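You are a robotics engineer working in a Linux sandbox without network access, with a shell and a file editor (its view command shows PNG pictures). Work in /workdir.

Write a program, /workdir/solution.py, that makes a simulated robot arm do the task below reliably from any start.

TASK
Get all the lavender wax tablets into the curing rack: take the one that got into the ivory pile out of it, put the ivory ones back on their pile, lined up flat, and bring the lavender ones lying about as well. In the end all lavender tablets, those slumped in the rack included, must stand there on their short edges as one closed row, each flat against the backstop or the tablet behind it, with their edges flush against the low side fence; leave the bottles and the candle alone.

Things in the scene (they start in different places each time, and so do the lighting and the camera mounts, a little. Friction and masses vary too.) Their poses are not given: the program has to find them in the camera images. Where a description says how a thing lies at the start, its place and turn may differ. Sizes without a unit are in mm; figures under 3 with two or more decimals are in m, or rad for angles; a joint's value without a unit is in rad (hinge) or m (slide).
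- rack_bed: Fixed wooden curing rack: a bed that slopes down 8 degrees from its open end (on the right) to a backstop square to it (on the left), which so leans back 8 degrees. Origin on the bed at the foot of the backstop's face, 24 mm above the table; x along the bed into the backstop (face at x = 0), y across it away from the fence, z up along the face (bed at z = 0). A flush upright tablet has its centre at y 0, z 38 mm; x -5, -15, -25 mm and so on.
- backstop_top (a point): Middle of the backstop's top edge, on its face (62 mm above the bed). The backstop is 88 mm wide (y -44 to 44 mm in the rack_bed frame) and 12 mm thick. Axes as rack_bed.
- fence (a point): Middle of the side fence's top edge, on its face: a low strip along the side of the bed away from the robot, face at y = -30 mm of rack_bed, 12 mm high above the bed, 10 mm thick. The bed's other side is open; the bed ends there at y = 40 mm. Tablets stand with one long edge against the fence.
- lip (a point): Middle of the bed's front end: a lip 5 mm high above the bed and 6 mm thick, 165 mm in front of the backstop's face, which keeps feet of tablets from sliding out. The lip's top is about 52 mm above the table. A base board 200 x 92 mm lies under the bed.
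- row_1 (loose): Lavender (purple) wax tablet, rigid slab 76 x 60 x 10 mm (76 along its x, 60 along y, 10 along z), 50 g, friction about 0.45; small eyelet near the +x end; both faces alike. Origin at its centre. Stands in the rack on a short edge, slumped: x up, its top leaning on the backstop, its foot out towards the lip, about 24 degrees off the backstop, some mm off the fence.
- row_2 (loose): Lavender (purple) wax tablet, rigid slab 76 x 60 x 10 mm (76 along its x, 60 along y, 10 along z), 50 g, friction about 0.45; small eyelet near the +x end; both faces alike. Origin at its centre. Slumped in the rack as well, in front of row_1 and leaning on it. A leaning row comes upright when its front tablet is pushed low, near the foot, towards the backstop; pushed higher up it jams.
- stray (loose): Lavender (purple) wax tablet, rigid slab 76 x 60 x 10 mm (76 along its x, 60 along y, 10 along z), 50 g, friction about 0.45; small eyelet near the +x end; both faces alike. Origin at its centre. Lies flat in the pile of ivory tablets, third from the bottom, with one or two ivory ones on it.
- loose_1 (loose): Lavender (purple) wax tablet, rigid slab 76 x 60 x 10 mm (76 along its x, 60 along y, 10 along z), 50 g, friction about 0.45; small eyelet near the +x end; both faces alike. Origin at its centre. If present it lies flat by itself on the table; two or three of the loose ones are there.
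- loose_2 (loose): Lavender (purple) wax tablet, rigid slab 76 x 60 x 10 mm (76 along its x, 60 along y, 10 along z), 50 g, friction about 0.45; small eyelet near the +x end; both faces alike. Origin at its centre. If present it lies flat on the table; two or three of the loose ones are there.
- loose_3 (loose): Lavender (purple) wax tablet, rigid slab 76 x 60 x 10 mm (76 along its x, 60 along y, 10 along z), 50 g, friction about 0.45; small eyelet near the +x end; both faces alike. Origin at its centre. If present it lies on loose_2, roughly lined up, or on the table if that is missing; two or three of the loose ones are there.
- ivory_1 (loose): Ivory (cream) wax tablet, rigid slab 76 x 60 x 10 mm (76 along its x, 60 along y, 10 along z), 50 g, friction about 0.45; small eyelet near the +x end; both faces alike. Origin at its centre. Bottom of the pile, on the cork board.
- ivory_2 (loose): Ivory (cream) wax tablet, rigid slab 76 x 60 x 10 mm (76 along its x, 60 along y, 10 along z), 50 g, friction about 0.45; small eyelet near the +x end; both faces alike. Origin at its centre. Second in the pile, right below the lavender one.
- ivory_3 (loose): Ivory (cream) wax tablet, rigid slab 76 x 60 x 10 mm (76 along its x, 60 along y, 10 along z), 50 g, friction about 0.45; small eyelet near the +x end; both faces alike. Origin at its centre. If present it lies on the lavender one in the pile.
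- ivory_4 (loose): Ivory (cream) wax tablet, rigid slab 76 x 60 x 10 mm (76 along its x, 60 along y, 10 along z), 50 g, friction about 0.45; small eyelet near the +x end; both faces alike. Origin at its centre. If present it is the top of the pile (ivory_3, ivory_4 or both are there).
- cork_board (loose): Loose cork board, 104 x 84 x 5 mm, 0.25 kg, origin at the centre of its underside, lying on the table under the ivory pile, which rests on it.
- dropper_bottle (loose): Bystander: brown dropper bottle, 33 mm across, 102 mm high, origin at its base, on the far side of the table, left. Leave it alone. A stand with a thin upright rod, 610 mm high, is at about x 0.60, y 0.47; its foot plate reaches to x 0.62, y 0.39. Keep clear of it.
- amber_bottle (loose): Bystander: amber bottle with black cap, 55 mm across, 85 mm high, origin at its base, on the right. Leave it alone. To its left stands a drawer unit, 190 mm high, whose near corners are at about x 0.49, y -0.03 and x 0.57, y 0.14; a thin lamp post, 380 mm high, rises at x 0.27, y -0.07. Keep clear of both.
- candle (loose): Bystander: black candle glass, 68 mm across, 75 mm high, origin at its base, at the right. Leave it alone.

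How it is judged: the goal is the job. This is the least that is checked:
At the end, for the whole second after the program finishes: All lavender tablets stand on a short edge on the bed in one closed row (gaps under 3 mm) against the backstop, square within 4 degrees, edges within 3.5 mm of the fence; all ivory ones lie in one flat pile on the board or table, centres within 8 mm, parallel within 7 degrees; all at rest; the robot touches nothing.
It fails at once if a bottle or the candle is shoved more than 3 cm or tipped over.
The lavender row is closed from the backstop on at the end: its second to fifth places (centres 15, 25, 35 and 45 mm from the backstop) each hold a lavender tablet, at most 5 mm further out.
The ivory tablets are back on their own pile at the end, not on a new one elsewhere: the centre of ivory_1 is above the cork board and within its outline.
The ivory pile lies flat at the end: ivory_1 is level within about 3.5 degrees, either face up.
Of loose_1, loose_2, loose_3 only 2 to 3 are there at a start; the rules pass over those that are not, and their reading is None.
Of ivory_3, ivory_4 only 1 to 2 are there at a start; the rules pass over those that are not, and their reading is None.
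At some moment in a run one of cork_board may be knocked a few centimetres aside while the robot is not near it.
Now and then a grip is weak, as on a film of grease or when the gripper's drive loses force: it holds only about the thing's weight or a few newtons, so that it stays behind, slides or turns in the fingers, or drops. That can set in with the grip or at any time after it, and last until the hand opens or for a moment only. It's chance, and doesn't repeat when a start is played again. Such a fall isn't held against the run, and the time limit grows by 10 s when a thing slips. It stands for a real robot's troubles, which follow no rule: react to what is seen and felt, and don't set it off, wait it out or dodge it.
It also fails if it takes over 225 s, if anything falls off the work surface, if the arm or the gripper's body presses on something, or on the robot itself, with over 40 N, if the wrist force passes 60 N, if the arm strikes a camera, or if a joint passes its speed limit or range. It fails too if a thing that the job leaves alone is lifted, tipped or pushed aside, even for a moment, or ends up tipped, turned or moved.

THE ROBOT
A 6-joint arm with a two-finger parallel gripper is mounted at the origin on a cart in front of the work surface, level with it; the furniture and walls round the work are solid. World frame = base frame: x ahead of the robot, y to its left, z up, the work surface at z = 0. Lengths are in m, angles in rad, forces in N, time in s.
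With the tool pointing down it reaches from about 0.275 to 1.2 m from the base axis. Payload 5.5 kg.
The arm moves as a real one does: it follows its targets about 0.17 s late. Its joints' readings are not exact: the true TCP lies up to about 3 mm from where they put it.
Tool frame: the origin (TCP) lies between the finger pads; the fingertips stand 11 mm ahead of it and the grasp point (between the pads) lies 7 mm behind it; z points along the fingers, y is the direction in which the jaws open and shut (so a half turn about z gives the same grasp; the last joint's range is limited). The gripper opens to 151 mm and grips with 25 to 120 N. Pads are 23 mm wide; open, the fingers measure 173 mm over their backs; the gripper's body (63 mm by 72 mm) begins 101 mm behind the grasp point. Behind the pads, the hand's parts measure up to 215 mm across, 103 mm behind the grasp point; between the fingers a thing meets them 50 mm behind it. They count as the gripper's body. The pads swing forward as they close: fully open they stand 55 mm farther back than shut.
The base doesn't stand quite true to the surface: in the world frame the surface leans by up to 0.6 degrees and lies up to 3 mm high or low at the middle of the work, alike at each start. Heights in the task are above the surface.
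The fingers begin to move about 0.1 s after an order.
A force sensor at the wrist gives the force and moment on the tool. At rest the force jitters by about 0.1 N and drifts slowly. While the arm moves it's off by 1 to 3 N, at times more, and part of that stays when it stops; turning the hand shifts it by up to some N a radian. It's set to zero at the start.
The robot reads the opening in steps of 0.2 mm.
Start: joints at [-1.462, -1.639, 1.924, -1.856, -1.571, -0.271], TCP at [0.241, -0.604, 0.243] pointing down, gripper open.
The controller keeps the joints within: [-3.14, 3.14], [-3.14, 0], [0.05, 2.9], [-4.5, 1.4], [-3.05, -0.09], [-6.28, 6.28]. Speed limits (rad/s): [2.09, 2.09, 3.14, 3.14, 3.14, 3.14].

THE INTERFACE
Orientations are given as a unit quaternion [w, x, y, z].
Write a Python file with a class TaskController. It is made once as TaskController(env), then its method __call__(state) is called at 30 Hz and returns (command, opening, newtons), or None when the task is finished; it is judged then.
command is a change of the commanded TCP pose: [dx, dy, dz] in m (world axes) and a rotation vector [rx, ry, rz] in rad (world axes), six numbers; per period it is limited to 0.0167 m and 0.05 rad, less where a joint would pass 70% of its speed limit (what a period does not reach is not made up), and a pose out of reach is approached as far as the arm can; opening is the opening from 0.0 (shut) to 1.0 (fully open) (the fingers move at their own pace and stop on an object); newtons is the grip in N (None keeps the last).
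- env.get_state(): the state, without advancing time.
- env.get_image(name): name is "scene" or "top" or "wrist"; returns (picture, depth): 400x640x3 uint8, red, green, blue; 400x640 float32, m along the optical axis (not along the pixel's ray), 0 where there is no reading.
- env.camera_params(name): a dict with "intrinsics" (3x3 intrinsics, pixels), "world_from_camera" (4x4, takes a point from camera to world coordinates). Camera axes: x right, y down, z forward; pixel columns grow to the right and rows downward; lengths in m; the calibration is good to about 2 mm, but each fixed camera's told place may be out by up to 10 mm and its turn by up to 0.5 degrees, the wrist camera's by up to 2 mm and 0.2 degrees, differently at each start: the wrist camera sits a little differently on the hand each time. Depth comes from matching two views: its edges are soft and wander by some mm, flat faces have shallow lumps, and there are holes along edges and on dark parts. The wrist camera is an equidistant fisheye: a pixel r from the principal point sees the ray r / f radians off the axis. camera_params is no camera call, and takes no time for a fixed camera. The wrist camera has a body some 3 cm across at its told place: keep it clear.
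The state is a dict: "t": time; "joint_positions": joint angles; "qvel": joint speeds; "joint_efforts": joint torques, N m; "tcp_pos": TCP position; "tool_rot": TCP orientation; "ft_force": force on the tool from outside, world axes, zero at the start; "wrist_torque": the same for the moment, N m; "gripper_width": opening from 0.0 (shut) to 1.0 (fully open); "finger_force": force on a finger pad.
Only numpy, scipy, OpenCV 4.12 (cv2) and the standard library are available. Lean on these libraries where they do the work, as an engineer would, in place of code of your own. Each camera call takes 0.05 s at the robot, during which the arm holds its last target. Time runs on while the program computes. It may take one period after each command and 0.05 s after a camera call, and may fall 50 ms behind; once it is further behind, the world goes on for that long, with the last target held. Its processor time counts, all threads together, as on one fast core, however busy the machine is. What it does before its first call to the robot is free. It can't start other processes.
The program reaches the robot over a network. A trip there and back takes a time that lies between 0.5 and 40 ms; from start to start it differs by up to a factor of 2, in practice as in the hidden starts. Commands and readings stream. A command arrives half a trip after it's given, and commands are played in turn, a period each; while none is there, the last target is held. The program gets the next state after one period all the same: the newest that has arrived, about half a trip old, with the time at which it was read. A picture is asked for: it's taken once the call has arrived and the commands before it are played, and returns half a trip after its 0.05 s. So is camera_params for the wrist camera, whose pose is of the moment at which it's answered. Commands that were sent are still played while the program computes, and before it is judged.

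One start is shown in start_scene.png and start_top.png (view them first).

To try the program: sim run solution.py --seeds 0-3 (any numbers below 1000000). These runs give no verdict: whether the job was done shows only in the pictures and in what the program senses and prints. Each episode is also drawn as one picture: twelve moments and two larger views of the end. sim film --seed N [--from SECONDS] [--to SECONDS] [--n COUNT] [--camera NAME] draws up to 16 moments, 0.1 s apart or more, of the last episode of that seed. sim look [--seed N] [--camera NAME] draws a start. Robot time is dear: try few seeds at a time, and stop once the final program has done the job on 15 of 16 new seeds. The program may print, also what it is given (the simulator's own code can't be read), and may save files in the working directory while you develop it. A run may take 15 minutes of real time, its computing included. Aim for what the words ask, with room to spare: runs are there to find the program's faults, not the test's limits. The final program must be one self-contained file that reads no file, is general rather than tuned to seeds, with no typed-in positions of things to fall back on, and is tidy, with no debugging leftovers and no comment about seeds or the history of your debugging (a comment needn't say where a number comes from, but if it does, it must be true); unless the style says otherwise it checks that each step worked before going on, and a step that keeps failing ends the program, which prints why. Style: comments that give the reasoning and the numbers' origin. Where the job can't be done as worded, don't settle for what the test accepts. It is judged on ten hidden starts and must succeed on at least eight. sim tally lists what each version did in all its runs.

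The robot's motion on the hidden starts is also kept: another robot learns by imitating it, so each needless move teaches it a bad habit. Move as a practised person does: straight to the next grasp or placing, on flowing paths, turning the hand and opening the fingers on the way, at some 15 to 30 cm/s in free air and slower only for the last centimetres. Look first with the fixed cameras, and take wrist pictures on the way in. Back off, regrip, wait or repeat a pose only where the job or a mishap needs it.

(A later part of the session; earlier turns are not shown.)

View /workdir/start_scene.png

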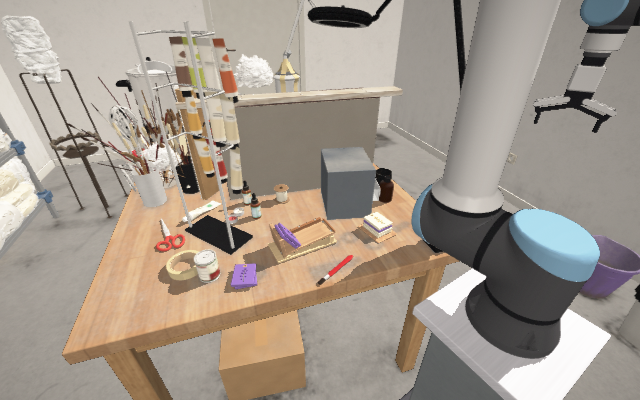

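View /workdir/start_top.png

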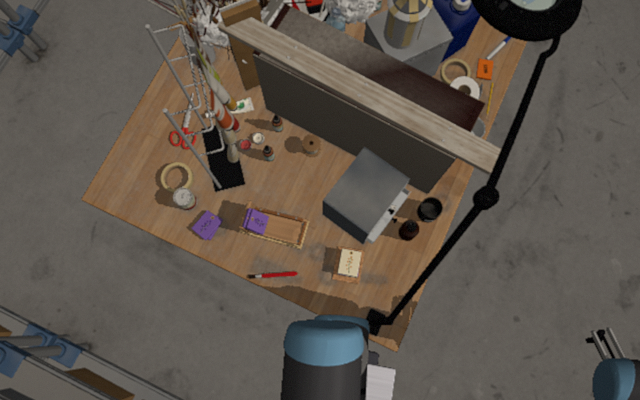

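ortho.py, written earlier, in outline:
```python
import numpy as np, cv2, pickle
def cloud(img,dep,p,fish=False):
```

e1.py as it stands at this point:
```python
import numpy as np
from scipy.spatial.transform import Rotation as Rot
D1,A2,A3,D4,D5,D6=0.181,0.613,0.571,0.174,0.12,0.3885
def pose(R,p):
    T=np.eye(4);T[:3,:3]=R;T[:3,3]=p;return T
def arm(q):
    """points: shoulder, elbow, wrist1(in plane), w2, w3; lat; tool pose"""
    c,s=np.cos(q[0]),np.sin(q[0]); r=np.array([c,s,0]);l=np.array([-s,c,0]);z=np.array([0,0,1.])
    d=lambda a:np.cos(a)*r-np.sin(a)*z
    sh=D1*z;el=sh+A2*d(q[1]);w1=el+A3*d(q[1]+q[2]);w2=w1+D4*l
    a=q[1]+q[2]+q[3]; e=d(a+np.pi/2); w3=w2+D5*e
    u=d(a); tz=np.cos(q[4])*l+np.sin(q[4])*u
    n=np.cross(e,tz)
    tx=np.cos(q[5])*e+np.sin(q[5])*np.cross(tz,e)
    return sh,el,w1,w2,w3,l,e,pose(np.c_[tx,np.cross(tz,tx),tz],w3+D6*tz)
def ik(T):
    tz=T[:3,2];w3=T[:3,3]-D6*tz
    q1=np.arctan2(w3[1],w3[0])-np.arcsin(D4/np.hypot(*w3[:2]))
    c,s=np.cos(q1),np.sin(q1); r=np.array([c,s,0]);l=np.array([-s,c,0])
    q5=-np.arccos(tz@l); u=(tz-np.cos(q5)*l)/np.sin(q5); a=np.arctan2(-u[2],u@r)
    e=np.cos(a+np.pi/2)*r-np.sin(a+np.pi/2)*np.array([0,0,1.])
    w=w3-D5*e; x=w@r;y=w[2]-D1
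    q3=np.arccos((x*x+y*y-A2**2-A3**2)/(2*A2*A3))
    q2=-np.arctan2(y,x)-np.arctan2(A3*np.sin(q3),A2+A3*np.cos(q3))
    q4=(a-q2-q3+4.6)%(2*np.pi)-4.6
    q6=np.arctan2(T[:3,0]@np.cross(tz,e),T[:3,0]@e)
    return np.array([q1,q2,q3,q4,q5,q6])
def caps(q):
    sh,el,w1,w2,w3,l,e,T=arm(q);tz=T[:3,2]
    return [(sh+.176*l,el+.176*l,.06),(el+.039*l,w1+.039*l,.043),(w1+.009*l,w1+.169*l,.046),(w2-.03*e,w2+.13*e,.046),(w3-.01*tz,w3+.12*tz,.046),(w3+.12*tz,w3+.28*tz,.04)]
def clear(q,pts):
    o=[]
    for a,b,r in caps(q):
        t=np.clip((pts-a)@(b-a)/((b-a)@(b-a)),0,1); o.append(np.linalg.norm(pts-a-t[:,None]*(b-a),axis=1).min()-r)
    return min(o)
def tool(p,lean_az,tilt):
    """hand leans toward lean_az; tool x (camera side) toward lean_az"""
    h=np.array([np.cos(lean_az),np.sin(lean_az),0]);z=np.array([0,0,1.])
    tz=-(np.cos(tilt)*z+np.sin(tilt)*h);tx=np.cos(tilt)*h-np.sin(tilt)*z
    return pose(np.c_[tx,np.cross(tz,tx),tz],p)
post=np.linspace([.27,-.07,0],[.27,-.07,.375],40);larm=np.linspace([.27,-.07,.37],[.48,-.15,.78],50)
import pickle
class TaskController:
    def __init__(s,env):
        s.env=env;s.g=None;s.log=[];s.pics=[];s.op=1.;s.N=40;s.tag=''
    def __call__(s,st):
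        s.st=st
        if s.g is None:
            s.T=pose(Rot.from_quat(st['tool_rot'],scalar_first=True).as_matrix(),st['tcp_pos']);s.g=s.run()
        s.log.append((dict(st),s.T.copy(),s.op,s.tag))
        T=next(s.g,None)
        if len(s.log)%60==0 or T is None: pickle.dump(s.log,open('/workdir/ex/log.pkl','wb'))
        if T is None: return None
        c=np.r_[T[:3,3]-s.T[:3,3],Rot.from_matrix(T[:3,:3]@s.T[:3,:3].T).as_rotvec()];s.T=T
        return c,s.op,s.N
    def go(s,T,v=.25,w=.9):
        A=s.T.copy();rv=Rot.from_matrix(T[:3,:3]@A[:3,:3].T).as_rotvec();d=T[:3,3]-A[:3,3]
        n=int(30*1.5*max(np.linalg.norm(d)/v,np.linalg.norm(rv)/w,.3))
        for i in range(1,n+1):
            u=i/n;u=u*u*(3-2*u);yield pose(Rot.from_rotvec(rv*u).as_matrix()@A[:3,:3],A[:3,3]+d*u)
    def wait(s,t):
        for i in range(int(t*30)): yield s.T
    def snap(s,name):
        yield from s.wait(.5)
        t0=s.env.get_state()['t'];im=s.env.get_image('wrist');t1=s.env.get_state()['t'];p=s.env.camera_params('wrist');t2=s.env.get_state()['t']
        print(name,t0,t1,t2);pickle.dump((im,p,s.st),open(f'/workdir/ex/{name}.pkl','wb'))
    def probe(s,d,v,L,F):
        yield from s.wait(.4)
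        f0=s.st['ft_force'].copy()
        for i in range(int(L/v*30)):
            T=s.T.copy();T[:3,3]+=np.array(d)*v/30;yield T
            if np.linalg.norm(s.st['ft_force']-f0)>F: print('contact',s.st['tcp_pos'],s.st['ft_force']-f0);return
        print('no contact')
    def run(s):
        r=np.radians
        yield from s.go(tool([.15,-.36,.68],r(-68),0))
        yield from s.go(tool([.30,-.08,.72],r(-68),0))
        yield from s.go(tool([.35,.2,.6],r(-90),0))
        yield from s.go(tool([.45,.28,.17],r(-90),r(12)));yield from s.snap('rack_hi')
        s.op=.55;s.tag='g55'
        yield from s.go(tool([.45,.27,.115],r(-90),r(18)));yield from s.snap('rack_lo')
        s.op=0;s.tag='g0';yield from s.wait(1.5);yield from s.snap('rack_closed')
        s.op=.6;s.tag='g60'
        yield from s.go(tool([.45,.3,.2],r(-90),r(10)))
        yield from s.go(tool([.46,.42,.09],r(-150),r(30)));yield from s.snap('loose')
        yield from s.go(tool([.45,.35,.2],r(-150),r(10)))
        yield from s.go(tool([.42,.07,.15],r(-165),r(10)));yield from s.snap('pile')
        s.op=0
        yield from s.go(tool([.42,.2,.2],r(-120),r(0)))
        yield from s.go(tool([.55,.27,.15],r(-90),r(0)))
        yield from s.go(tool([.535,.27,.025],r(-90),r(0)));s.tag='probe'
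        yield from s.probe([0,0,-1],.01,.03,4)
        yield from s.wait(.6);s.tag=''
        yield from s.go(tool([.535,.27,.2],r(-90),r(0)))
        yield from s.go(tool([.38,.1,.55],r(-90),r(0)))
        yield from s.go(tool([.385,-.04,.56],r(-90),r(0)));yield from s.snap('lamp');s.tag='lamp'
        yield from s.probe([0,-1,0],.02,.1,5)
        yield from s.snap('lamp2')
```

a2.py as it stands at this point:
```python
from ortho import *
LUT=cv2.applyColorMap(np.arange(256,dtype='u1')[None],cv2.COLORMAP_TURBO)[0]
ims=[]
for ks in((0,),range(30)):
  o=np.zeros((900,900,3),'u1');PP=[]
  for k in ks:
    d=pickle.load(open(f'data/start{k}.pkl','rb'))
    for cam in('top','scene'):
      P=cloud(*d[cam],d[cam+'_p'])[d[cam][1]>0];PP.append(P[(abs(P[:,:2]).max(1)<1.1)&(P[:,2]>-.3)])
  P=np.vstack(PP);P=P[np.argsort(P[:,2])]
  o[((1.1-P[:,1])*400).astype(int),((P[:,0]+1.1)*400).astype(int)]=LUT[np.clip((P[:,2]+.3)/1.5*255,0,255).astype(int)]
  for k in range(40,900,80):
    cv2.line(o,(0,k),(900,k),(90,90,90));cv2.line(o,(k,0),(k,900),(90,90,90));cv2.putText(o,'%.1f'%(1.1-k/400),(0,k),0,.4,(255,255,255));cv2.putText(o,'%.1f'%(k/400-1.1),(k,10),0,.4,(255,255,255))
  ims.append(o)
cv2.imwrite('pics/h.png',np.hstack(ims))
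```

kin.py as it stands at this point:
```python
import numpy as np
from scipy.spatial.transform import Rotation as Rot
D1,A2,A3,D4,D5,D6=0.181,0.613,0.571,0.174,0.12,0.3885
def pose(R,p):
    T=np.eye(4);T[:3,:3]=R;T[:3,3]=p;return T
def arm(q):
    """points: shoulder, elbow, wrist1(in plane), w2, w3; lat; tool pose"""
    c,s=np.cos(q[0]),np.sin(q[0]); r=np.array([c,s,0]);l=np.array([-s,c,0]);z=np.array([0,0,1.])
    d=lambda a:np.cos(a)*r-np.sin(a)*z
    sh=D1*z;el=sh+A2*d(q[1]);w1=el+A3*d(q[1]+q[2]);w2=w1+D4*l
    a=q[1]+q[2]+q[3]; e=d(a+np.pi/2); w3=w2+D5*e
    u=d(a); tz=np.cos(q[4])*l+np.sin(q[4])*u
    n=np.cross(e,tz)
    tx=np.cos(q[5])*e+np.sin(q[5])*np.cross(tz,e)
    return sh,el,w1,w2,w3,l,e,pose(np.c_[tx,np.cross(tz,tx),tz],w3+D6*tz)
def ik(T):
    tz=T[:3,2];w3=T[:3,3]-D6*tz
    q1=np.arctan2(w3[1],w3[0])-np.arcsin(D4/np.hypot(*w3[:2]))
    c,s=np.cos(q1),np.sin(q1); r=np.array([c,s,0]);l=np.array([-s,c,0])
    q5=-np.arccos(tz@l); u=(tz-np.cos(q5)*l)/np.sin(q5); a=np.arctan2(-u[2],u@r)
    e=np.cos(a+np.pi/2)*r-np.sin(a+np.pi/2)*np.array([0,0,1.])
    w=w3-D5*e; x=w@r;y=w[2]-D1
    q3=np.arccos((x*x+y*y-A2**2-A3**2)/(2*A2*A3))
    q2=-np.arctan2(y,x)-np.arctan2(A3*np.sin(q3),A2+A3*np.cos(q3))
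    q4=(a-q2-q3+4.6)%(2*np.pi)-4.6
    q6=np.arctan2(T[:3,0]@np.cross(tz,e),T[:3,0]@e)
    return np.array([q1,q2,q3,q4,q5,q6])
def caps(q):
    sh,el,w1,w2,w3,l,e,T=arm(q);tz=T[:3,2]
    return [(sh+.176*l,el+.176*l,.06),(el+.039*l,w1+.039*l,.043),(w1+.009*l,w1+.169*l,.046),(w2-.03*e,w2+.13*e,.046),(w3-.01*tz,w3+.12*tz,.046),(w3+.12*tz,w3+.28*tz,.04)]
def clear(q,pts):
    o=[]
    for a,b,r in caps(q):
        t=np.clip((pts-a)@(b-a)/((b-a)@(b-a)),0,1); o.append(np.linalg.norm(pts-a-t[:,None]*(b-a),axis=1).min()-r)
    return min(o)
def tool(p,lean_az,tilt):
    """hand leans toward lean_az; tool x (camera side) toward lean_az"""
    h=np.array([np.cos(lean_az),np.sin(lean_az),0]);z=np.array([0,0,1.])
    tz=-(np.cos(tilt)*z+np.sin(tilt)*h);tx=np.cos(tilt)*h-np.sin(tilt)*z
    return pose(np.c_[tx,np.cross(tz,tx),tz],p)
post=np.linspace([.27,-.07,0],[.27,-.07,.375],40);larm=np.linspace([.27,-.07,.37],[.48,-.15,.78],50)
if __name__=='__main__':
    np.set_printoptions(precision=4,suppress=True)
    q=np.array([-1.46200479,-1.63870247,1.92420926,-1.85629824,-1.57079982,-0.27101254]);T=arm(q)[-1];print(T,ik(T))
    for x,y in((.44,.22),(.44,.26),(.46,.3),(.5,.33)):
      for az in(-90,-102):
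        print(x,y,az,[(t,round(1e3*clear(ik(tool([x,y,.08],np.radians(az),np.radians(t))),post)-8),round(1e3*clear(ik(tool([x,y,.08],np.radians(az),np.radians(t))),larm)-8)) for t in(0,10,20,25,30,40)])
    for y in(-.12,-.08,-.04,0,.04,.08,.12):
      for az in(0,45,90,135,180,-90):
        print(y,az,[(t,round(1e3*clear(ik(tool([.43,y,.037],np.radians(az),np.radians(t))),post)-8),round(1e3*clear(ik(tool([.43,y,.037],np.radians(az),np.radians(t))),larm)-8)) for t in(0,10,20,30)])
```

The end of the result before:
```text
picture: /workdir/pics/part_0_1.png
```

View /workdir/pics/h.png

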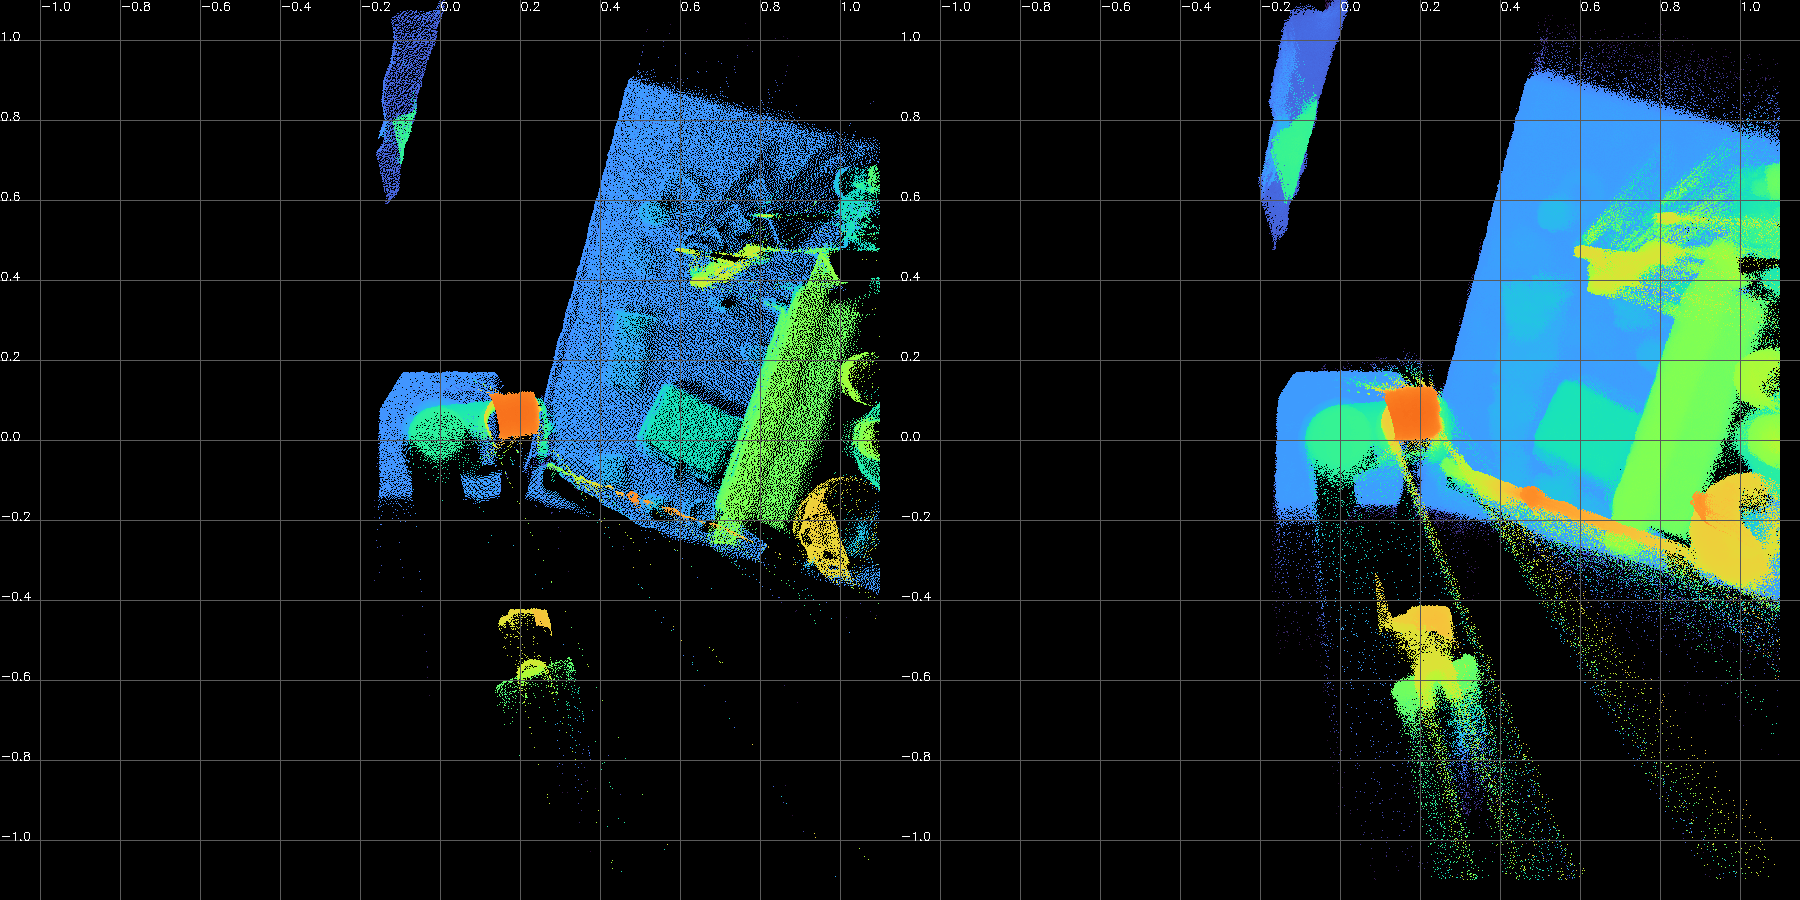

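```bash
cd /workdir; python3 - <<'E'
s=open('e1.py').read()
a=s.index("        yield from s.go(tool([.15,-.36");b=s.index("        yield from s.go(tool([.45,.28,.17]")
s=s[:a]+"""        s.op=0
        yield from s.go(tool([.41,-.19,.52],r(-90),0));yield from s.snap('lamp');s.tag='lamp'
        y0=s.T[1,3]
        yield from s.probe([0,1,0],.025,.11,5)
        if s.T[1,3]<y0+.105: return
        s.tag='';s.op=1
        yield from s.go(tool([.43,.2,.45],r(-90),0))
"""+s[b:s.index("        yield from s.go(tool([.38,.1,.55]")]
open('e1.py','w').write(s)
E
sim run e1.py --seeds 1; python3 - <<'E'
import pickle,cv2,numpy as np
ims=[cv2.resize(pickle.load(open(f'/workdir/ex/{n}.pkl','rb'))[0][0],None,fx=1.5,fy=1.5) for n in('rack_hi','rack_lo','rack_closed','loose','pile','lamp')]
cv2.imwrite('/workdir/pics/w2.png',np.vstack([np.hstack(ims[i:i+2]) for i in(0,2,4)])[...,::-1])
E
```

```text
seed 1: stopped at 9.08 s: the arm or the gripper's body pressed on something with over 40 N (arm forearm on rack_l1_c0) (9.08 s)
  peaks (forces smoothed over 0.04 s; joint_speed as a share of its limit): {'wrist_N': 3.48, 'joint_speed': 0.2}
  printed:
    lamp 3.6333 3.7 3.7
    no contact
seed 1 drawn, picture: /workdir/pics/film_32_1.png
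1 run
Traceback (most recent call last):
  File "<stdin>", line 2, in <module>
FileNotFoundError: [Errno 2] No such file or directory: '/workdir/ex/rack_hi.pkl'
```

```bash
cd /workdir; timeout 60 python3 - <<'E'
import pickle,numpy as np
from kin import *
np.set_printoptions(precision=3,suppress=True)
L=pickle.load(open('ex/log.pkl','rb'));print(len(L),L[-1][0]['t'],L[-1][0]['tcp_pos'],L[-1][1][:3,3])
r=np.radians;n=np.array([.966,-.259,0])
for p in([.27,-.135,.712],[.28,-.117,.715],[.29,-.1,.717],[.41,-.08,.52],[.411,-.07,.518],[.412,-.06,.515],[.43,0,.04],[.43,0,.15],[.43,.1,.15],[.45,.28,.15],[.45,.28,.3]):
    q=ik(tool(p,r(-68),0));sh,el,w1,w2,w3,l,e,T=arm(q); print(p,el,[round((el+k*l)@n,3) for k in(.039,.054,.184)])
for i in range(0,110,6):print(L[i][0]['t'],L[i][0]['tcp_pos'],L[i][1][:3,3],L[i][0]['gripper_width'],L[i][0]['ft_force'])
E
(cat base.py; cat <<'E'
    def run(s):
        r=np.radians
        for k,(p,az,t) in enumerate((([.05,-.7,.35],-40,50),([-.02,-.66,.52],-45,80))):
            T=tool(p,r(az),r(t));T[:3,:3]=T[:3,:3]@Rot.from_rotvec([0,0,0]).as_matrix()
            yield from s.go(T,w=.6);yield from s.snap(f'shelf{k}')
E
) > e2.py; timeout 60 python3 - <<'E'
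from kin import *
r=np.radians
for p,az,t in (([.05,-.7,.35],-40,50),([-.02,-.66,.52],-45,80)):
    q=ik(tool(p,r(az),r(t)));print(q,np.round(arm(q)[:5],2))
E
```

View /workdir/pics/film_32_1.png

```text
240 8.0333 [ 0.41  -0.096  0.52 ] [ 0.41  -0.092  0.52 ]
[0.27, -0.135, 0.712] [-0.14   0.261  0.717] [np.float64(-0.175), np.float64(-0.164), np.float64(-0.069)]
[0.28, -0.117, 0.715] [-0.157  0.248  0.719] [np.float64(-0.19), np.float64(-0.179), np.float64(-0.091)]
[0.29, -0.1, 0.717] [-0.172  0.233  0.721] [np.float64(-0.202), np.float64(-0.193), np.float64(-0.112)]
[0.41, -0.08, 0.52] [-0.228  0.164  0.726] [np.float64(-0.249), np.float64(-0.244), np.float64(-0.198)]
[0.411, -0.07, 0.518] [-0.233  0.159  0.725] [np.float64(-0.254), np.float64(-0.249), np.float64(-0.206)]
[0.412, -0.06, 0.515] [-0.238  0.155  0.724] [np.float64(-0.258), np.float64(-0.253), np.float64(-0.213)]
[0.43, 0, 0.04] [-0.172  0.076  0.764] [np.float64(-0.18), np.float64(-0.178), np.float64(-0.158)]
[0.43, 0, 0.15] [-0.241  0.106  0.735] [np.float64(-0.254), np.float64(-0.252), np.float64(-0.232)]
[0.43, 0.1, 0.15] [-0.244  0.044  0.742] [np.float64(-0.25), np.float64(-0.252), np.float64(-0.263)]
[0.45, 0.28, 0.15] [-0.134 -0.03   0.778] [np.float64(-0.14), np.float64(-0.147), np.float64(-0.207)]
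[0.45, 0.28, 0.3] [-0.181 -0.041  0.765] [np.float64(-0.182), np.float64(-0.189), np.float64(-0.25)]
0.0 [ 0.241 -0.604  0.243] [ 0.241 -0.604  0.243] 1.0005172413793104 [0. 0. 0.]
0.2 [ 0.241 -0.603  0.243] [ 0.243 -0.599  0.246] 0.9401724137931036 [-0.101 -0.272 -0.551]
0.4 [ 0.244 -0.596  0.248] [ 0.249 -0.585  0.255] 0.7374137931034483 [ 0.108 -0.258  0.097]
0.6 [ 0.25  -0.581  0.258] [ 0.257 -0.564  0.27 ] 0.49000000000000005 [ 0.07  -0.17  -0.711]
0.8 [ 0.259 -0.559  0.273] [ 0.268 -0.537  0.288] 0.2775862068965518 [-0.277 -0.615 -0.385]
1.0 [ 0.271 -0.531  0.292] [ 0.282 -0.504  0.31 ] 0.06517241379310346 [-0.312 -0.631  0.567]
1.2 [ 0.284 -0.499  0.314] [ 0.296 -0.468  0.334] 0.0 [-0.313 -0.135 -0.401]
1.4 [ 0.299 -0.462  0.338] [ 0.312 -0.43   0.359] 0.0 [ 0.185 -0.207 -0.341]
1.6 [ 0.315 -0.424  0.364] [ 0.328 -0.39   0.386] 0.0 [-0.837  0.617 -0.814]
1.8 [ 0.331 -0.384  0.39 ] [ 0.344 -0.351  0.412] 0.0 [-0.983  0.375  0.633]
2.0 [ 0.347 -0.346  0.416] [ 0.36  -0.313  0.437] 0.0 [-0.391 -0.016 -0.199]
2.2 [ 0.362 -0.308  0.441] [ 0.374 -0.278  0.461] 0.0 [ 0.116  0.24  -0.694]
2.4 [ 0.376 -0.274  0.464] [ 0.387 -0.247  0.482] -0.0 [-0.497 -0.445  0.753]
2.6 [ 0.388 -0.244  0.484] [ 0.397 -0.222  0.499] 0.0 [-0.982  0.347  0.078]
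2.8 [ 0.398 -0.219  0.5  ] [ 0.405 -0.203  0.511] -0.0 [-0.801  0.004  0.609]
3.0 [ 0.405 -0.202  0.512] [ 0.409 -0.192  0.519] 0.0 [-1.315 -0.171  0.098]
3.2 [ 0.409 -0.192  0.518] [ 0.41 -0.19  0.52] -0.0 [-0.382  0.113  0.164]
3.4 [ 0.41 -0.19  0.52] [ 0.41 -0.19  0.52] 0.0 [-1.146 -0.229  0.373]
3.6 [ 0.41 -0.19  0.52] [ 0.41 -0.19  0.52] -0.0 [-0.883 -0.039 -0.251]
[-1.45593648 -1.1353656   1.2380667  -0.96000123 -2.12530336 -0.54646963] [[ 0.    0.    0.18]
 [ 0.03 -0.26  0.74]
 [ 0.09 -0.82  0.68]
 [ 0.27 -0.8   0.68]
 [ 0.28 -0.89  0.6 ]]
[-1.489348   -0.96281882  0.92739651 -0.19189152 -2.26191651 -0.14638362] [[ 0.    0.    0.18]
 [ 0.03 -0.35  0.68]
 [ 0.07 -0.92  0.7 ]
 [ 0.25 -0.9   0.7 ]
 [ 0.25 -0.93  0.59]]
```

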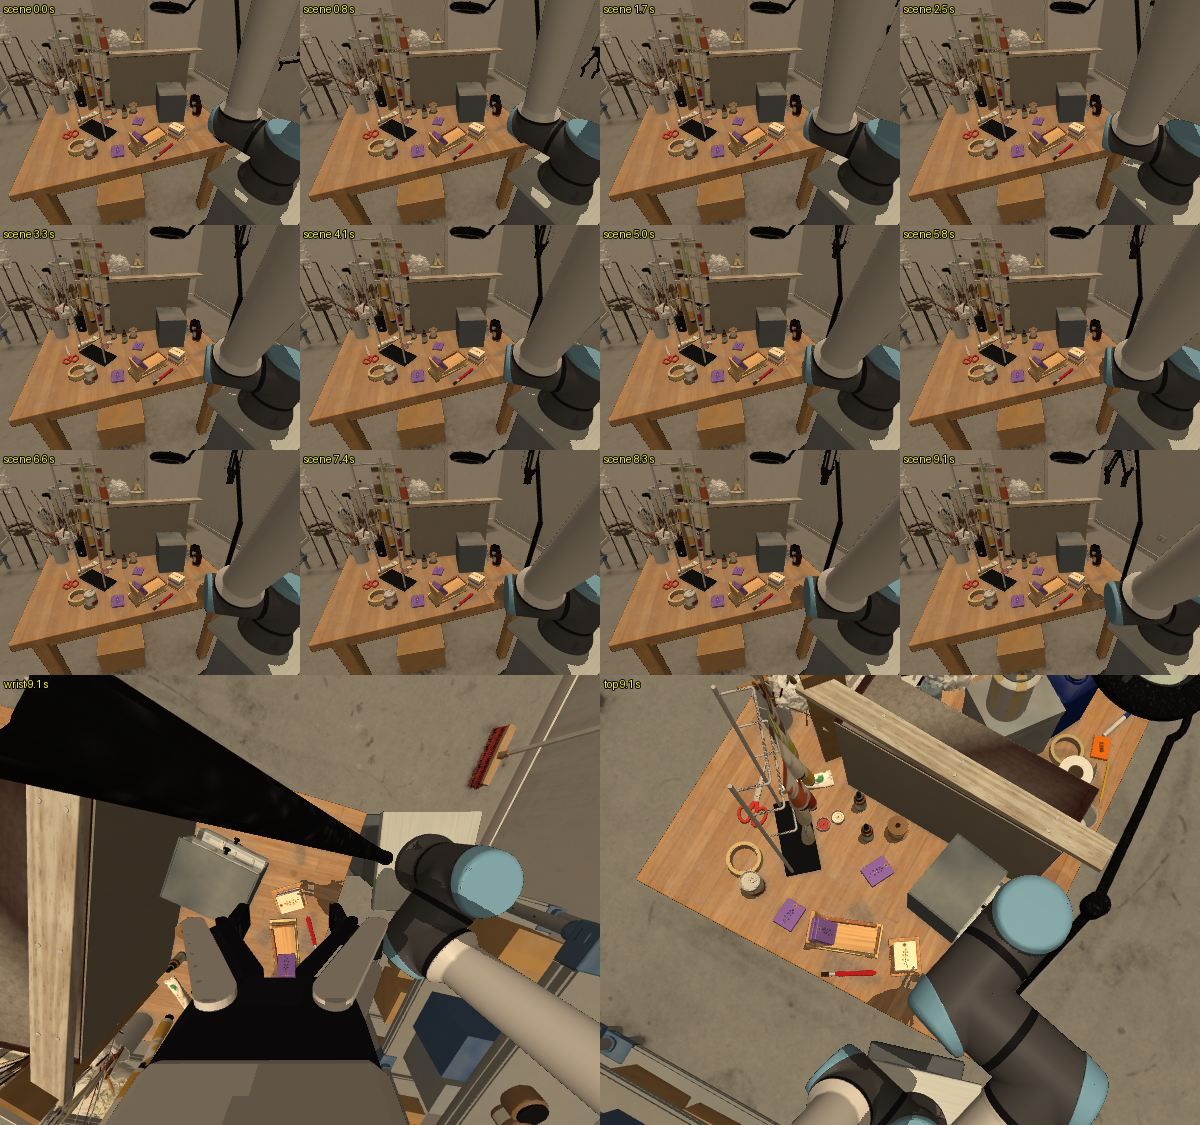

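```bash
cd /workdir; sim run e2.py --seeds 1; cat > a3.py <<'E'
from ortho import *
ims=[];n=np.array([.966,-.259,0]);t=np.array([.259,.966,0])
LUT=cv2.applyColorMap(np.arange(256,dtype='u1')[None],cv2.COLORMAP_TURBO)[0]
o=np.zeros((700,1280,3),'u1')
for k in(0,1):
    im,p,st=pickle.load(open(f'ex/shelf{k}.pkl','rb'));ims.append(im[0])
    P=cloud(*im,p,True)[im[1]>0];a=P@n;b=P@t
    m=(a<-.15)&(a>-.6)&(abs(b)<1.2)&(P[:,2]>-.1)&(P[:,2]<1.25);P=P[m];a=a[m];b=b[m];i=np.argsort(a)
    for dx in(0,1):
      for dy in (0,1): o[((1.25-P[i,2])*500).astype(int)+dx,((b[i]+1.2)*500).astype(int)+dy]=LUT[((a[i]+.6)/.45*255).astype(int)]
    for z in np.arange(0,1.2,.1):
        print(k,round(z,1),[round(np.percentile(a[mm],90),3) if (mm:=(abs(P[:,2]-z)<.05)&(abs(b-y)<.1)).sum()>10 else None for y in(-.4,-.2,0,.2,.4,.6)])
for k in range(0,1280,100):
    cv2.putText(o,'%.1f'%(k/500-1.2),(k,10),0,.4,(255,255,255));cv2.putText(o,'%.2f'%(1.25-k/500),(0,k),0,.4,(255,255,255))
cv2.imwrite('pics/h.png',np.vstack([np.hstack(ims)[...,::-1],o]))
E
timeout 60 python3 a3.py | sed 's/np.float64//g'
```

View /workdir/pics/h.png

```text
seed 1: ran (6.2 s)
  peaks (forces smoothed over 0.04 s; joint_speed as a share of its limit): {'wrist_N': 0.43, 'joint_speed': 0.28}
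  printed:
    shelf0 2.9667 3.0333 3.0333
    shelf1 4.8333 4.8917 4.9
seed 1 drawn, picture: /workdir/pics/film_33_1.png
1 run
0 0.0 [None, None, (-0.172), (-0.346), (-0.346), (-0.45)]
0 0.1 [None, None, (-0.297), (-0.361), None, None]
0 0.2 [None, None, (-0.288), None, None, None]
0 0.3 [None, (-0.288), (-0.288), None, None, None]
0 0.4 [None, None, None, None, None, None]
0 0.5 [None, None, None, None, None, None]
0 0.6 [None, None, None, None, (-0.264), (-0.276)]
0 0.7 [None, None, None, None, (-0.278), (-0.28)]
0 0.8 [None, None, None, None, None, (-0.357)]
0 0.9 [None, None, None, None, None, None]
0 1.0 [None, None, None, None, None, None]
0 1.1 [None, None, None, None, None, None]
1 0.0 [None, None, (-0.299), (-0.345), (-0.348), (-0.402)]
1 0.1 [None, None, (-0.297), (-0.357), (-0.357), (-0.389)]
1 0.2 [None, None, (-0.279), (-0.277), (-0.277), (-0.276)]
1 0.3 [None, None, (-0.277), (-0.28), (-0.279), (-0.283)]
1 0.4 [None, None, (-0.298), (-0.328), None, None]
1 0.5 [None, None, (-0.299), None, None, None]
1 0.6 [None, None, (-0.281), (-0.278), (-0.281), (-0.28)]
1 0.7 [None, None, (-0.279), (-0.277), (-0.279), (-0.28)]
1 0.8 [(-0.17), None, None, None, (-0.193), (-0.36)]
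1 0.9 [None, None, None, None, None, None]
1 1.0 [None, None, None, None, None, None]
1 1.1 [None, None, None, None, None, None]
```

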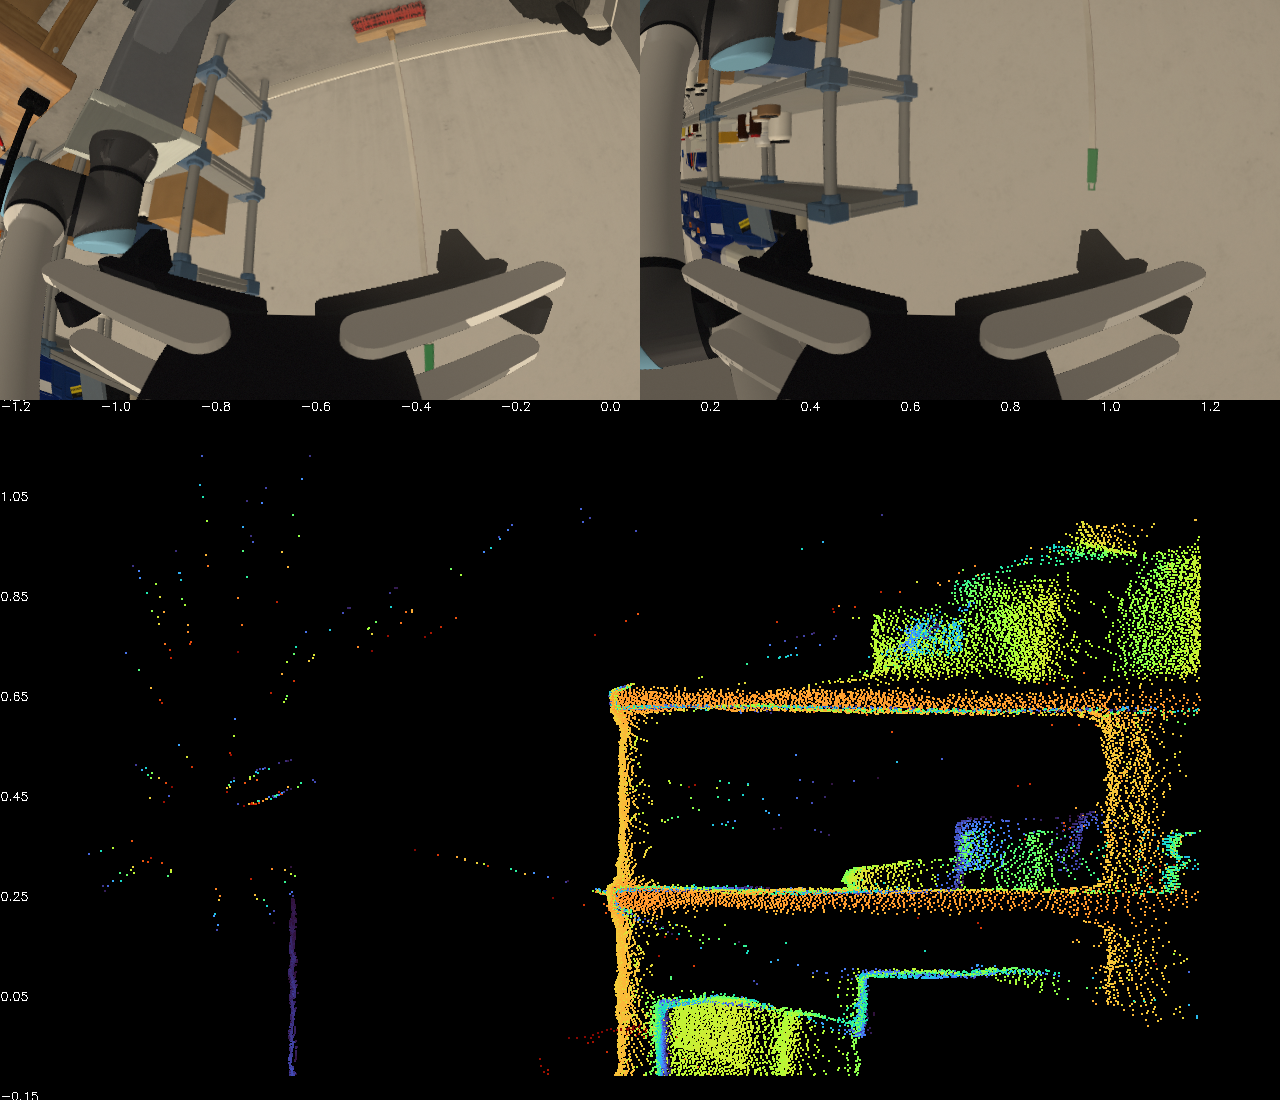

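```bash
cd /workdir; python3 - <<'E'
s=open('kin.py').read()
s=s.replace("if __name__","""def shelf(q):
    sh,el,w1,w2,w3,l,e,T=arm(q);n=np.array([.966,-.259,0]);t=np.array([.259,.966,0]);o=[]
    for a,b,r in caps(q)[:2]+[(el+.054*l,el+.184*l,.06)]:
        P=np.linspace(a,b,60);d=np.maximum(np.c_[P@n+.278,-P@t-.005,P[:,2]-.68],0);o.append(np.linalg.norm(d,axis=1).min()-r)
    return min(o)
if __name__""")
open('kin.py','w').write(s)
E
timeout 100 python3 - <<'E'
from kin import *
r=np.radians
f=lambda p,az,t:(lambda q:(round(1e3*shelf(q)),round(1e3*clear(q,post)-8),round(1e3*clear(q,larm)-8)))(ik(tool(p,r(az),r(t))))
print('hits',f([.412,-.06,.515],0,0),f([.41,-.09,.52],0,0),f([.31,-.02,.695],0,0))
for x,y in((.44,.22),(.44,.26),(.46,.3),(.5,.33)):
  for az in(-90,-102):
    for z in(.07,.11,.15): print(x,y,az,z,[(t,f([x,y,z],az,t)) for t in(0,10,15,20,25,30)])
for y in(-.1,-.04,.04,.1):
  for az in(0,45,90,135,180,-90):
    for z in(.037,.1): print(y,az,z,[(t,f([.43,y,z],az,t)) for t in(0,10,20,30)])
print(f([.46,.42,.09],-150,30),f([.45,.35,.2],-150,10),f([.45,.28,.17],-90,12),f([.45,.27,.115],-90,18))
E
```

```text
hits (-9, 211, 13) (1, 199, -17) (-18, 197, 153)
0.44 0.22 -90 0.07 [(0, (50, 102, 78)), (10, (44, 56, 25)), (15, (46, 36, 2)), (20, (53, 20, -18)), (25, (65, 9, -30)), (30, (82, 1, -34))]
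0.44 0.22 -90 0.11 [(0, (26, 127, 83)), (10, (17, 87, 33)), (15, (18, 71, 13)), (20, (24, 58, -3)), (25, (34, 49, -11)), (30, (50, 41, -14))]
0.44 0.22 -90 0.15 [(0, (6, 156, 90)), (10, (-5, 122, 44)), (15, (-4, 108, 27)), (20, (0, 97, 15)), (25, (10, 89, 8)), (30, (24, 81, 5))]
0.44 0.22 -102 0.07 [(0, (50, 102, 78)), (10, (31, 49, 25)), (15, (26, 27, 6)), (20, (26, 11, -4)), (25, (30, 4, -3)), (30, (37, 2, 0))]
0.44 0.22 -102 0.11 [(0, (26, 127, 83)), (10, (4, 80, 35)), (15, (-3, 62, 20)), (20, (-6, 49, 14)), (25, (-4, 42, 16)), (30, (4, 36, 19))]
0.44 0.22 -102 0.15 [(0, (6, 156, 90)), (10, (-18, 116, 48)), (15, (-26, 100, 37)), (20, (-30, 88, 33)), (25, (-30, 81, 35)), (30, (-24, 74, 38))]
0.44 0.26 -90 0.07 [(0, (59, 133, 113)), (10, (50, 79, 55)), (15, (50, 55, 29)), (20, (54, 32, 5)), (25, (62, 12, -17)), (30, (75, -3, -34))]
0.44 0.26 -90 0.11 [(0, (36, 154, 116)), (10, (24, 106, 60)), (15, (22, 84, 36)), (20, (24, 65, 14)), (25, (31, 49, -4)), (30, (42, 36, -17))]
0.44 0.26 -90 0.15 [(0, (18, 180, 122)), (10, (3, 137, 69)), (15, (0, 118, 46)), (20, (1, 101, 27)), (25, (6, 87, 12)), (30, (16, 76, 2))]
0.44 0.26 -102 0.07 [(0, (59, 133, 113)), (10, (39, 72, 54)), (15, (32, 44, 28)), (20, (29, 20, 8)), (25, (29, 2, -4)), (30, (35, -6, -6))]
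0.44 0.26 -102 0.11 [(0, (36, 154, 116)), (10, (12, 99, 60)), (15, (3, 74, 38)), (20, (-3, 54, 22)), (25, (-5, 38, 14)), (30, (-2, 28, 13))]
0.44 0.26 -102 0.15 [(0, (18, 180, 122)), (10, (-10, 130, 70)), (15, (-20, 109, 51)), (20, (-28, 90, 38)), (25, (-31, 76, 32)), (30, (-31, 66, 33))]
0.46 0.3 -90 0.07 [(0, (85, 176, 155)), (10, (77, 117, 94)), (15, (77, 90, 66)), (20, (79, 63, 39)), (25, (86, 38, 14)), (30, (97, 16, -8))]
0.46 0.3 -90 0.11 [(0, (64, 193, 157)), (10, (52, 138, 96)), (15, (50, 112, 68)), (20, (51, 88, 41)), (25, (56, 66, 16)), (30, (64, 45, -7))]
0.46 0.3 -90 0.15 [(0, (47, 215, 160)), (10, (32, 164, 100)), (15, (28, 141, 72)), (20, (28, 119, 47)), (25, (31, 98, 23)), (30, (37, 80, 2))]
0.46 0.3 -102 0.07 [(0, (85, 176, 155)), (10, (68, 110, 91)), (15, (62, 78, 61)), (20, (59, 47, 34)), (25, (59, 18, 9)), (30, (64, -8, -12))]
0.46 0.3 -102 0.11 [(0, (64, 193, 157)), (10, (42, 130, 94)), (15, (34, 100, 65)), (20, (28, 72, 39)), (25, (26, 46, 17)), (30, (27, 23, 1))]
0.46 0.3 -102 0.15 [(0, (47, 215, 160)), (10, (22, 157, 99)), (15, (11, 129, 72)), (20, (3, 103, 48)), (25, (-1, 80, 29)), (30, (-3, 60, 16))]
0.5 0.33 -90 0.07 [(0, (120, 215, 183)), (10, (115, 164, 138)), (15, (117, 136, 110)), (20, (120, 109, 83)), (25, (127, 84, 59)), (30, (138, 62, 39))]
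0.5 0.33 -90 0.11 [(0, (101, 232, 189)), (10, (93, 180, 136)), (15, (92, 153, 107)), (20, (94, 127, 79)), (25, (99, 103, 54)), (30, (107, 80, 32))]
0.5 0.33 -90 0.15 [(0, (84, 252, 196)), (10, (74, 202, 136)), (15, (72, 176, 106)), (20, (72, 152, 78)), (25, (75, 128, 52)), (30, (81, 106, 28))]
0.5 0.33 -102 0.07 [(0, (120, 215, 183)), (10, (107, 155, 133)), (15, (104, 122, 102)), (20, (103, 90, 73)), (25, (106, 58, 45)), (30, (112, 29, 20))]
0.5 0.33 -102 0.11 [(0, (101, 232, 189)), (10, (84, 172, 132)), (15, (79, 139, 101)), (20, (75, 108, 71)), (25, (75, 77, 43)), (30, (78, 47, 18))]
0.5 0.33 -102 0.15 [(0, (84, 252, 196)), (10, (65, 193, 133)), (15, (57, 163, 102)), (20, (51, 133, 73)), (25, (48, 103, 45)), (30, (49, 75, 21))]
-0.1 0 0.037 [(0, (106, 3, -49)), (10, (170, 56, -6)), (20, (236, 100, -17)), (30, (249, 135, -32))]
-0.1 0 0.1 [(0, (58, 63, -22)), (10, (125, 101, -35)), (20, (195, 140, -15)), (30, (249, 168, -31))]
-0.1 45 0.037 [(0, (106, 3, -49)), (10, (142, 22, -31)), (20, (185, 48, -38)), (30, (215, 79, -2))]
-0.1 45 0.1 [(0, (58, 63, -22)), (10, (94, 73, -46)), (20, (140, 92, -37)), (30, (177, 116, 0))]
-0.1 90 0.037 [(0, (106, 3, -49)), (10, (96, -19, -38)), (20, (109, -41, -42)), (30, (125, -26, -25))]
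-0.1 90 0.1 [(0, (58, 63, -22)), (10, (43, 44, -8)), (20, (48, 22, -13)), (30, (59, 2, -18))]
-0.1 135 0.037 [(0, (106, 3, -49)), (10, (53, -11, -9)), (20, (17, 37, 31)), (30, (22, 38, 51))]
-0.1 135 0.1 [(0, (58, 63, -22)), (10, (-4, 40, 9)), (20, (-40, 43, 26)), (30, (-60, 38, 40))]
-0.1 180 0.037 [(0, (106, 3, -49)), (10, (47, -11, -22)), (20, (-6, -36, -50)), (30, (-13, -24, -13))]
-0.1 180 0.1 [(0, (58, 63, -22)), (10, (-7, 43, -35)), (20, (-54, 10, -38)), (30, (-43, -24, -25))]
-0.1 -90 0.037 [(0, (106, 3, -49)), (10, (137, 27, -29)), (20, (181, 54, -9)), (30, (231, 99, 51))]
-0.1 -90 0.1 [(0, (58, 63, -22)), (10, (93, 82, -52)), (20, (140, 101, -27)), (30, (193, 133, 34))]
-0.04 0 0.037 [(0, (82, -3, -32)), (10, (152, 44, -35)), (20, (218, 91, -46)), (30, (233, 130, -36))]
-0.04 0 0.1 [(0, (34, 60, -2)), (10, (107, 93, -51)), (20, (180, 134, -49)), (30, (233, 165, -36))]
-0.04 45 0.037 [(0, (82, -3, -32)), (10, (129, 18, -40)), (20, (164, 59, 0)), (30, (196, 101, 35))]
-0.04 45 0.1 [(0, (34, 60, -2)), (10, (81, 72, -37)), (20, (120, 98, -14)), (30, (164, 135, 39))]
-0.04 90 0.037 [(0, (82, -3, -32)), (10, (84, -17, -31)), (20, (88, -22, -26)), (30, (109, 19, 19))]
-0.04 90 0.1 [(0, (34, 60, -2)), (10, (30, 46, 0)), (20, (30, 32, -6)), (30, (49, 39, 22))]
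-0.04 135 0.037 [(0, (82, -3, -32)), (10, (34, 3, 5)), (20, (10, 44, 44)), (30, (16, 77, 87))]
-0.04 135 0.1 [(0, (34, 60, -2)), (10, (-16, 48, 36)), (20, (-60, 57, 59)), (30, (-60, 78, 78))]
-0.04 180 0.037 [(0, (82, -3, -32)), (10, (14, 12, 14)), (20, (-55, -8, -20)), (30, (-60, -24, -17))]
-0.04 180 0.1 [(0, (34, 60, -2)), (10, (-34, 54, 7)), (20, (-60, 10, -11)), (30, (-60, -24, -24))]
-0.04 -90 0.037 [(0, (82, -3, -32)), (10, (105, 11, -50)), (20, (145, 30, -32)), (30, (197, 56, 1))]
-0.04 -90 0.1 [(0, (34, 60, -2)), (10, (58, 70, -23)), (20, (101, 84, -47)), (30, (154, 99, -19))]
0.04 0 0.037 [(0, (67, -3, -25)), (10, (130, 42, -25)), (20, (193, 97, 0)), (30, (210, 137, 11))]
0.04 0 0.1 [(0, (17, 60, 6)), (10, (87, 92, -44)), (20, (155, 139, 2)), (30, (210, 171, 13))]
0.04 45 0.037 [(0, (67, -3, -25)), (10, (106, 30, -14)), (20, (148, 91, 53)), (30, (171, 141, 86))]
0.04 45 0.1 [(0, (17, 60, 6)), (10, (60, 81, -13)), (20, (107, 124, 40)), (30, (155, 171, 92))]
0.04 90 0.037 [(0, (67, -3, -25)), (10, (63, 1, -12)), (20, (78, 38, 34)), (30, (103, 86, 85))]
0.04 90 0.1 [(0, (17, 60, 6)), (10, (13, 57, 8)), (20, (27, 72, 41)), (30, (53, 103, 87))]
0.04 135 0.037 [(0, (67, -3, -25)), (10, (20, 1, 4)), (20, (-1, 34, 33)), (30, (16, 65, 72))]
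0.04 135 0.1 [(0, (17, 60, 6)), (10, (-37, 48, 34)), (20, (-60, 50, 52)), (30, (-60, 66, 67))]
0.04 180 0.037 [(0, (67, -3, -25)), (10, (2, 24, 26)), (20, (-60, 61, 59)), (30, (-60, 54, 54))]
0.04 180 0.1 [(0, (17, 60, 6)), (10, (-56, 61, 56)), (20, (-60, 70, 66)), (30, (-60, 56, 56))]
0.04 -90 0.037 [(0, (67, -3, -25)), (10, (76, 0, -28)), (20, (105, 4, -49)), (30, (152, 22, -21))]
0.04 -90 0.1 [(0, (17, 60, 6)), (10, (28, 63, 2)), (20, (57, 64, -21)), (30, (103, 68, -46))]
0.1 0 0.037 [(0, (55, 5, -14)), (10, (118, 56, 7)), (20, (180, 114, 38)), (30, (193, 152, 47))]
0.1 0 0.1 [(0, (7, 64, 10)), (10, (76, 102, 0)), (20, (143, 153, 42)), (30, (193, 184, 51))]
0.1 45 0.037 [(0, (55, 5, -14)), (10, (99, 61, 32)), (20, (144, 128, 93)), (30, (154, 175, 125))]
0.1 45 0.1 [(0, (7, 64, 10)), (10, (57, 103, 31)), (20, (106, 157, 89)), (30, (154, 202, 131))]
0.1 90 0.037 [(0, (55, 5, -14)), (10, (62, 40, 30)), (20, (81, 88, 84)), (30, (107, 142, 140))]
0.1 90 0.1 [(0, (7, 64, 10)), (10, (14, 82, 41)), (20, (36, 115, 88)), (30, (64, 157, 141))]
0.1 135 0.037 [(0, (55, 5, -14)), (10, (19, 16, 17)), (20, (9, 47, 47)), (30, (29, 81, 85))]
0.1 135 0.1 [(0, (7, 64, 10)), (10, (-35, 58, 41)), (20, (-54, 64, 65)), (30, (-44, 83, 84))]
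0.1 180 0.037 [(0, (55, 5, -14)), (10, (-6, 17, 19)), (20, (-60, 78, 78)), (30, (-60, 115, 115))]
0.1 180 0.1 [(0, (7, 64, 10)), (10, (-60, 56, 49)), (20, (-60, 87, 89)), (30, (-60, 116, 116))]
0.1 -90 0.037 [(0, (55, 5, -14)), (10, (68, -2, -24)), (20, (85, -6, -34)), (30, (124, -6, -46))]
0.1 -90 0.1 [(0, (7, 64, 10)), (10, (19, 61, 6)), (20, (36, 57, -3)), (30, (72, 50, -32))]
(47, 146, 146) (-8, 221, 172) (7, 157, 76) (32, 83, 29)
```

```bash
cd /workdir; cat > e3body.py <<'E'
    def run(s):
        r=np.radians
        yield from s.go(tool([.50,-.28,.85],r(-90),0))
        yield from s.go(tool([.54,.06,.85],r(-90),0))
        s.op=.55
        yield from s.go(tool([.50,.28,.25],r(-90),r(0)));yield from s.snap('rack_hi')
        yield from s.go(tool([.45,.28,.115],r(-90),r(12)));yield from s.snap('rack_lo')
        s.op=0;s.tag='g0';yield from s.wait(.8);yield from s.snap('rack_closed')
        s.op=.55;s.tag='g55'
        yield from s.go(tool([.47,.33,.17],r(-90),r(10)))
        yield from s.go(tool([.47,.42,.11],r(-150),r(15)));yield from s.snap('loose')
        yield from s.go(tool([.50,.30,.15],r(-180),r(0)))
        yield from s.go(tool([.44,.10,.10],r(-230),r(0)));yield from s.snap('pile')
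        yield from s.go(tool([.50,.25,.13],r(-180),r(0)))
        s.op=0
        yield from s.go(tool([.535,.25,.12],r(-180),r(0)))
        for w,z in((0,.02),(.2,.018),(.4,.012),(.5,.008),(.6,.002)):
            s.op=w;s.tag=''
            yield from s.go(tool([.535,.25,z+.004],r(-180),r(0)));s.tag='probe%g'%w
            yield from s.probe([0,0,-1],.01,.03,4)
            yield from s.wait(.4);print(w,s.st['gripper_width'],s.st['tcp_pos'],s.T[2,3],s.st['ft_force']);s.tag=''
            T=s.T.copy();T[2,3]+=.006;yield from s.go(T)
        yield from s.snap('down')
E
(sed '/^if __name__/,$d' kin.py; sed -n '/^import pickle/,$p' base.py) > b2.py; mv b2.py base.py; cat base.py e3body.py > e3.py; cat > dry.py <<'E'
import sys,importlib;m=importlib.import_module(sys.argv[1]);from kin import *
c=m.TaskController(None);c.snap=lambda n:iter(());c.probe=lambda *a:iter(());c.st={'gripper_width':0,'tcp_pos':0,'ft_force':0}
c.T=arm(np.array([-1.462,-1.639,1.924,-1.856,-1.571,-0.271]))[-1];o=[]
for T in c.run(): c.T=T;q=ik(T);o.append((shelf(q),clear(q,post),clear(q,larm),*T[:3,3]))
o=np.array(o)
for k in range(3):print(o[o[:,k].argmin()].round(3))
E
timeout 100 python3 dry.py e3 | tail -3
```

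```text
[0.019 0.073 0.012 0.44  0.1   0.1  ]
[ 0.273  0.07   0.08   0.241 -0.604  0.244]
[0.019 0.073 0.012 0.44  0.1   0.1  ]
```

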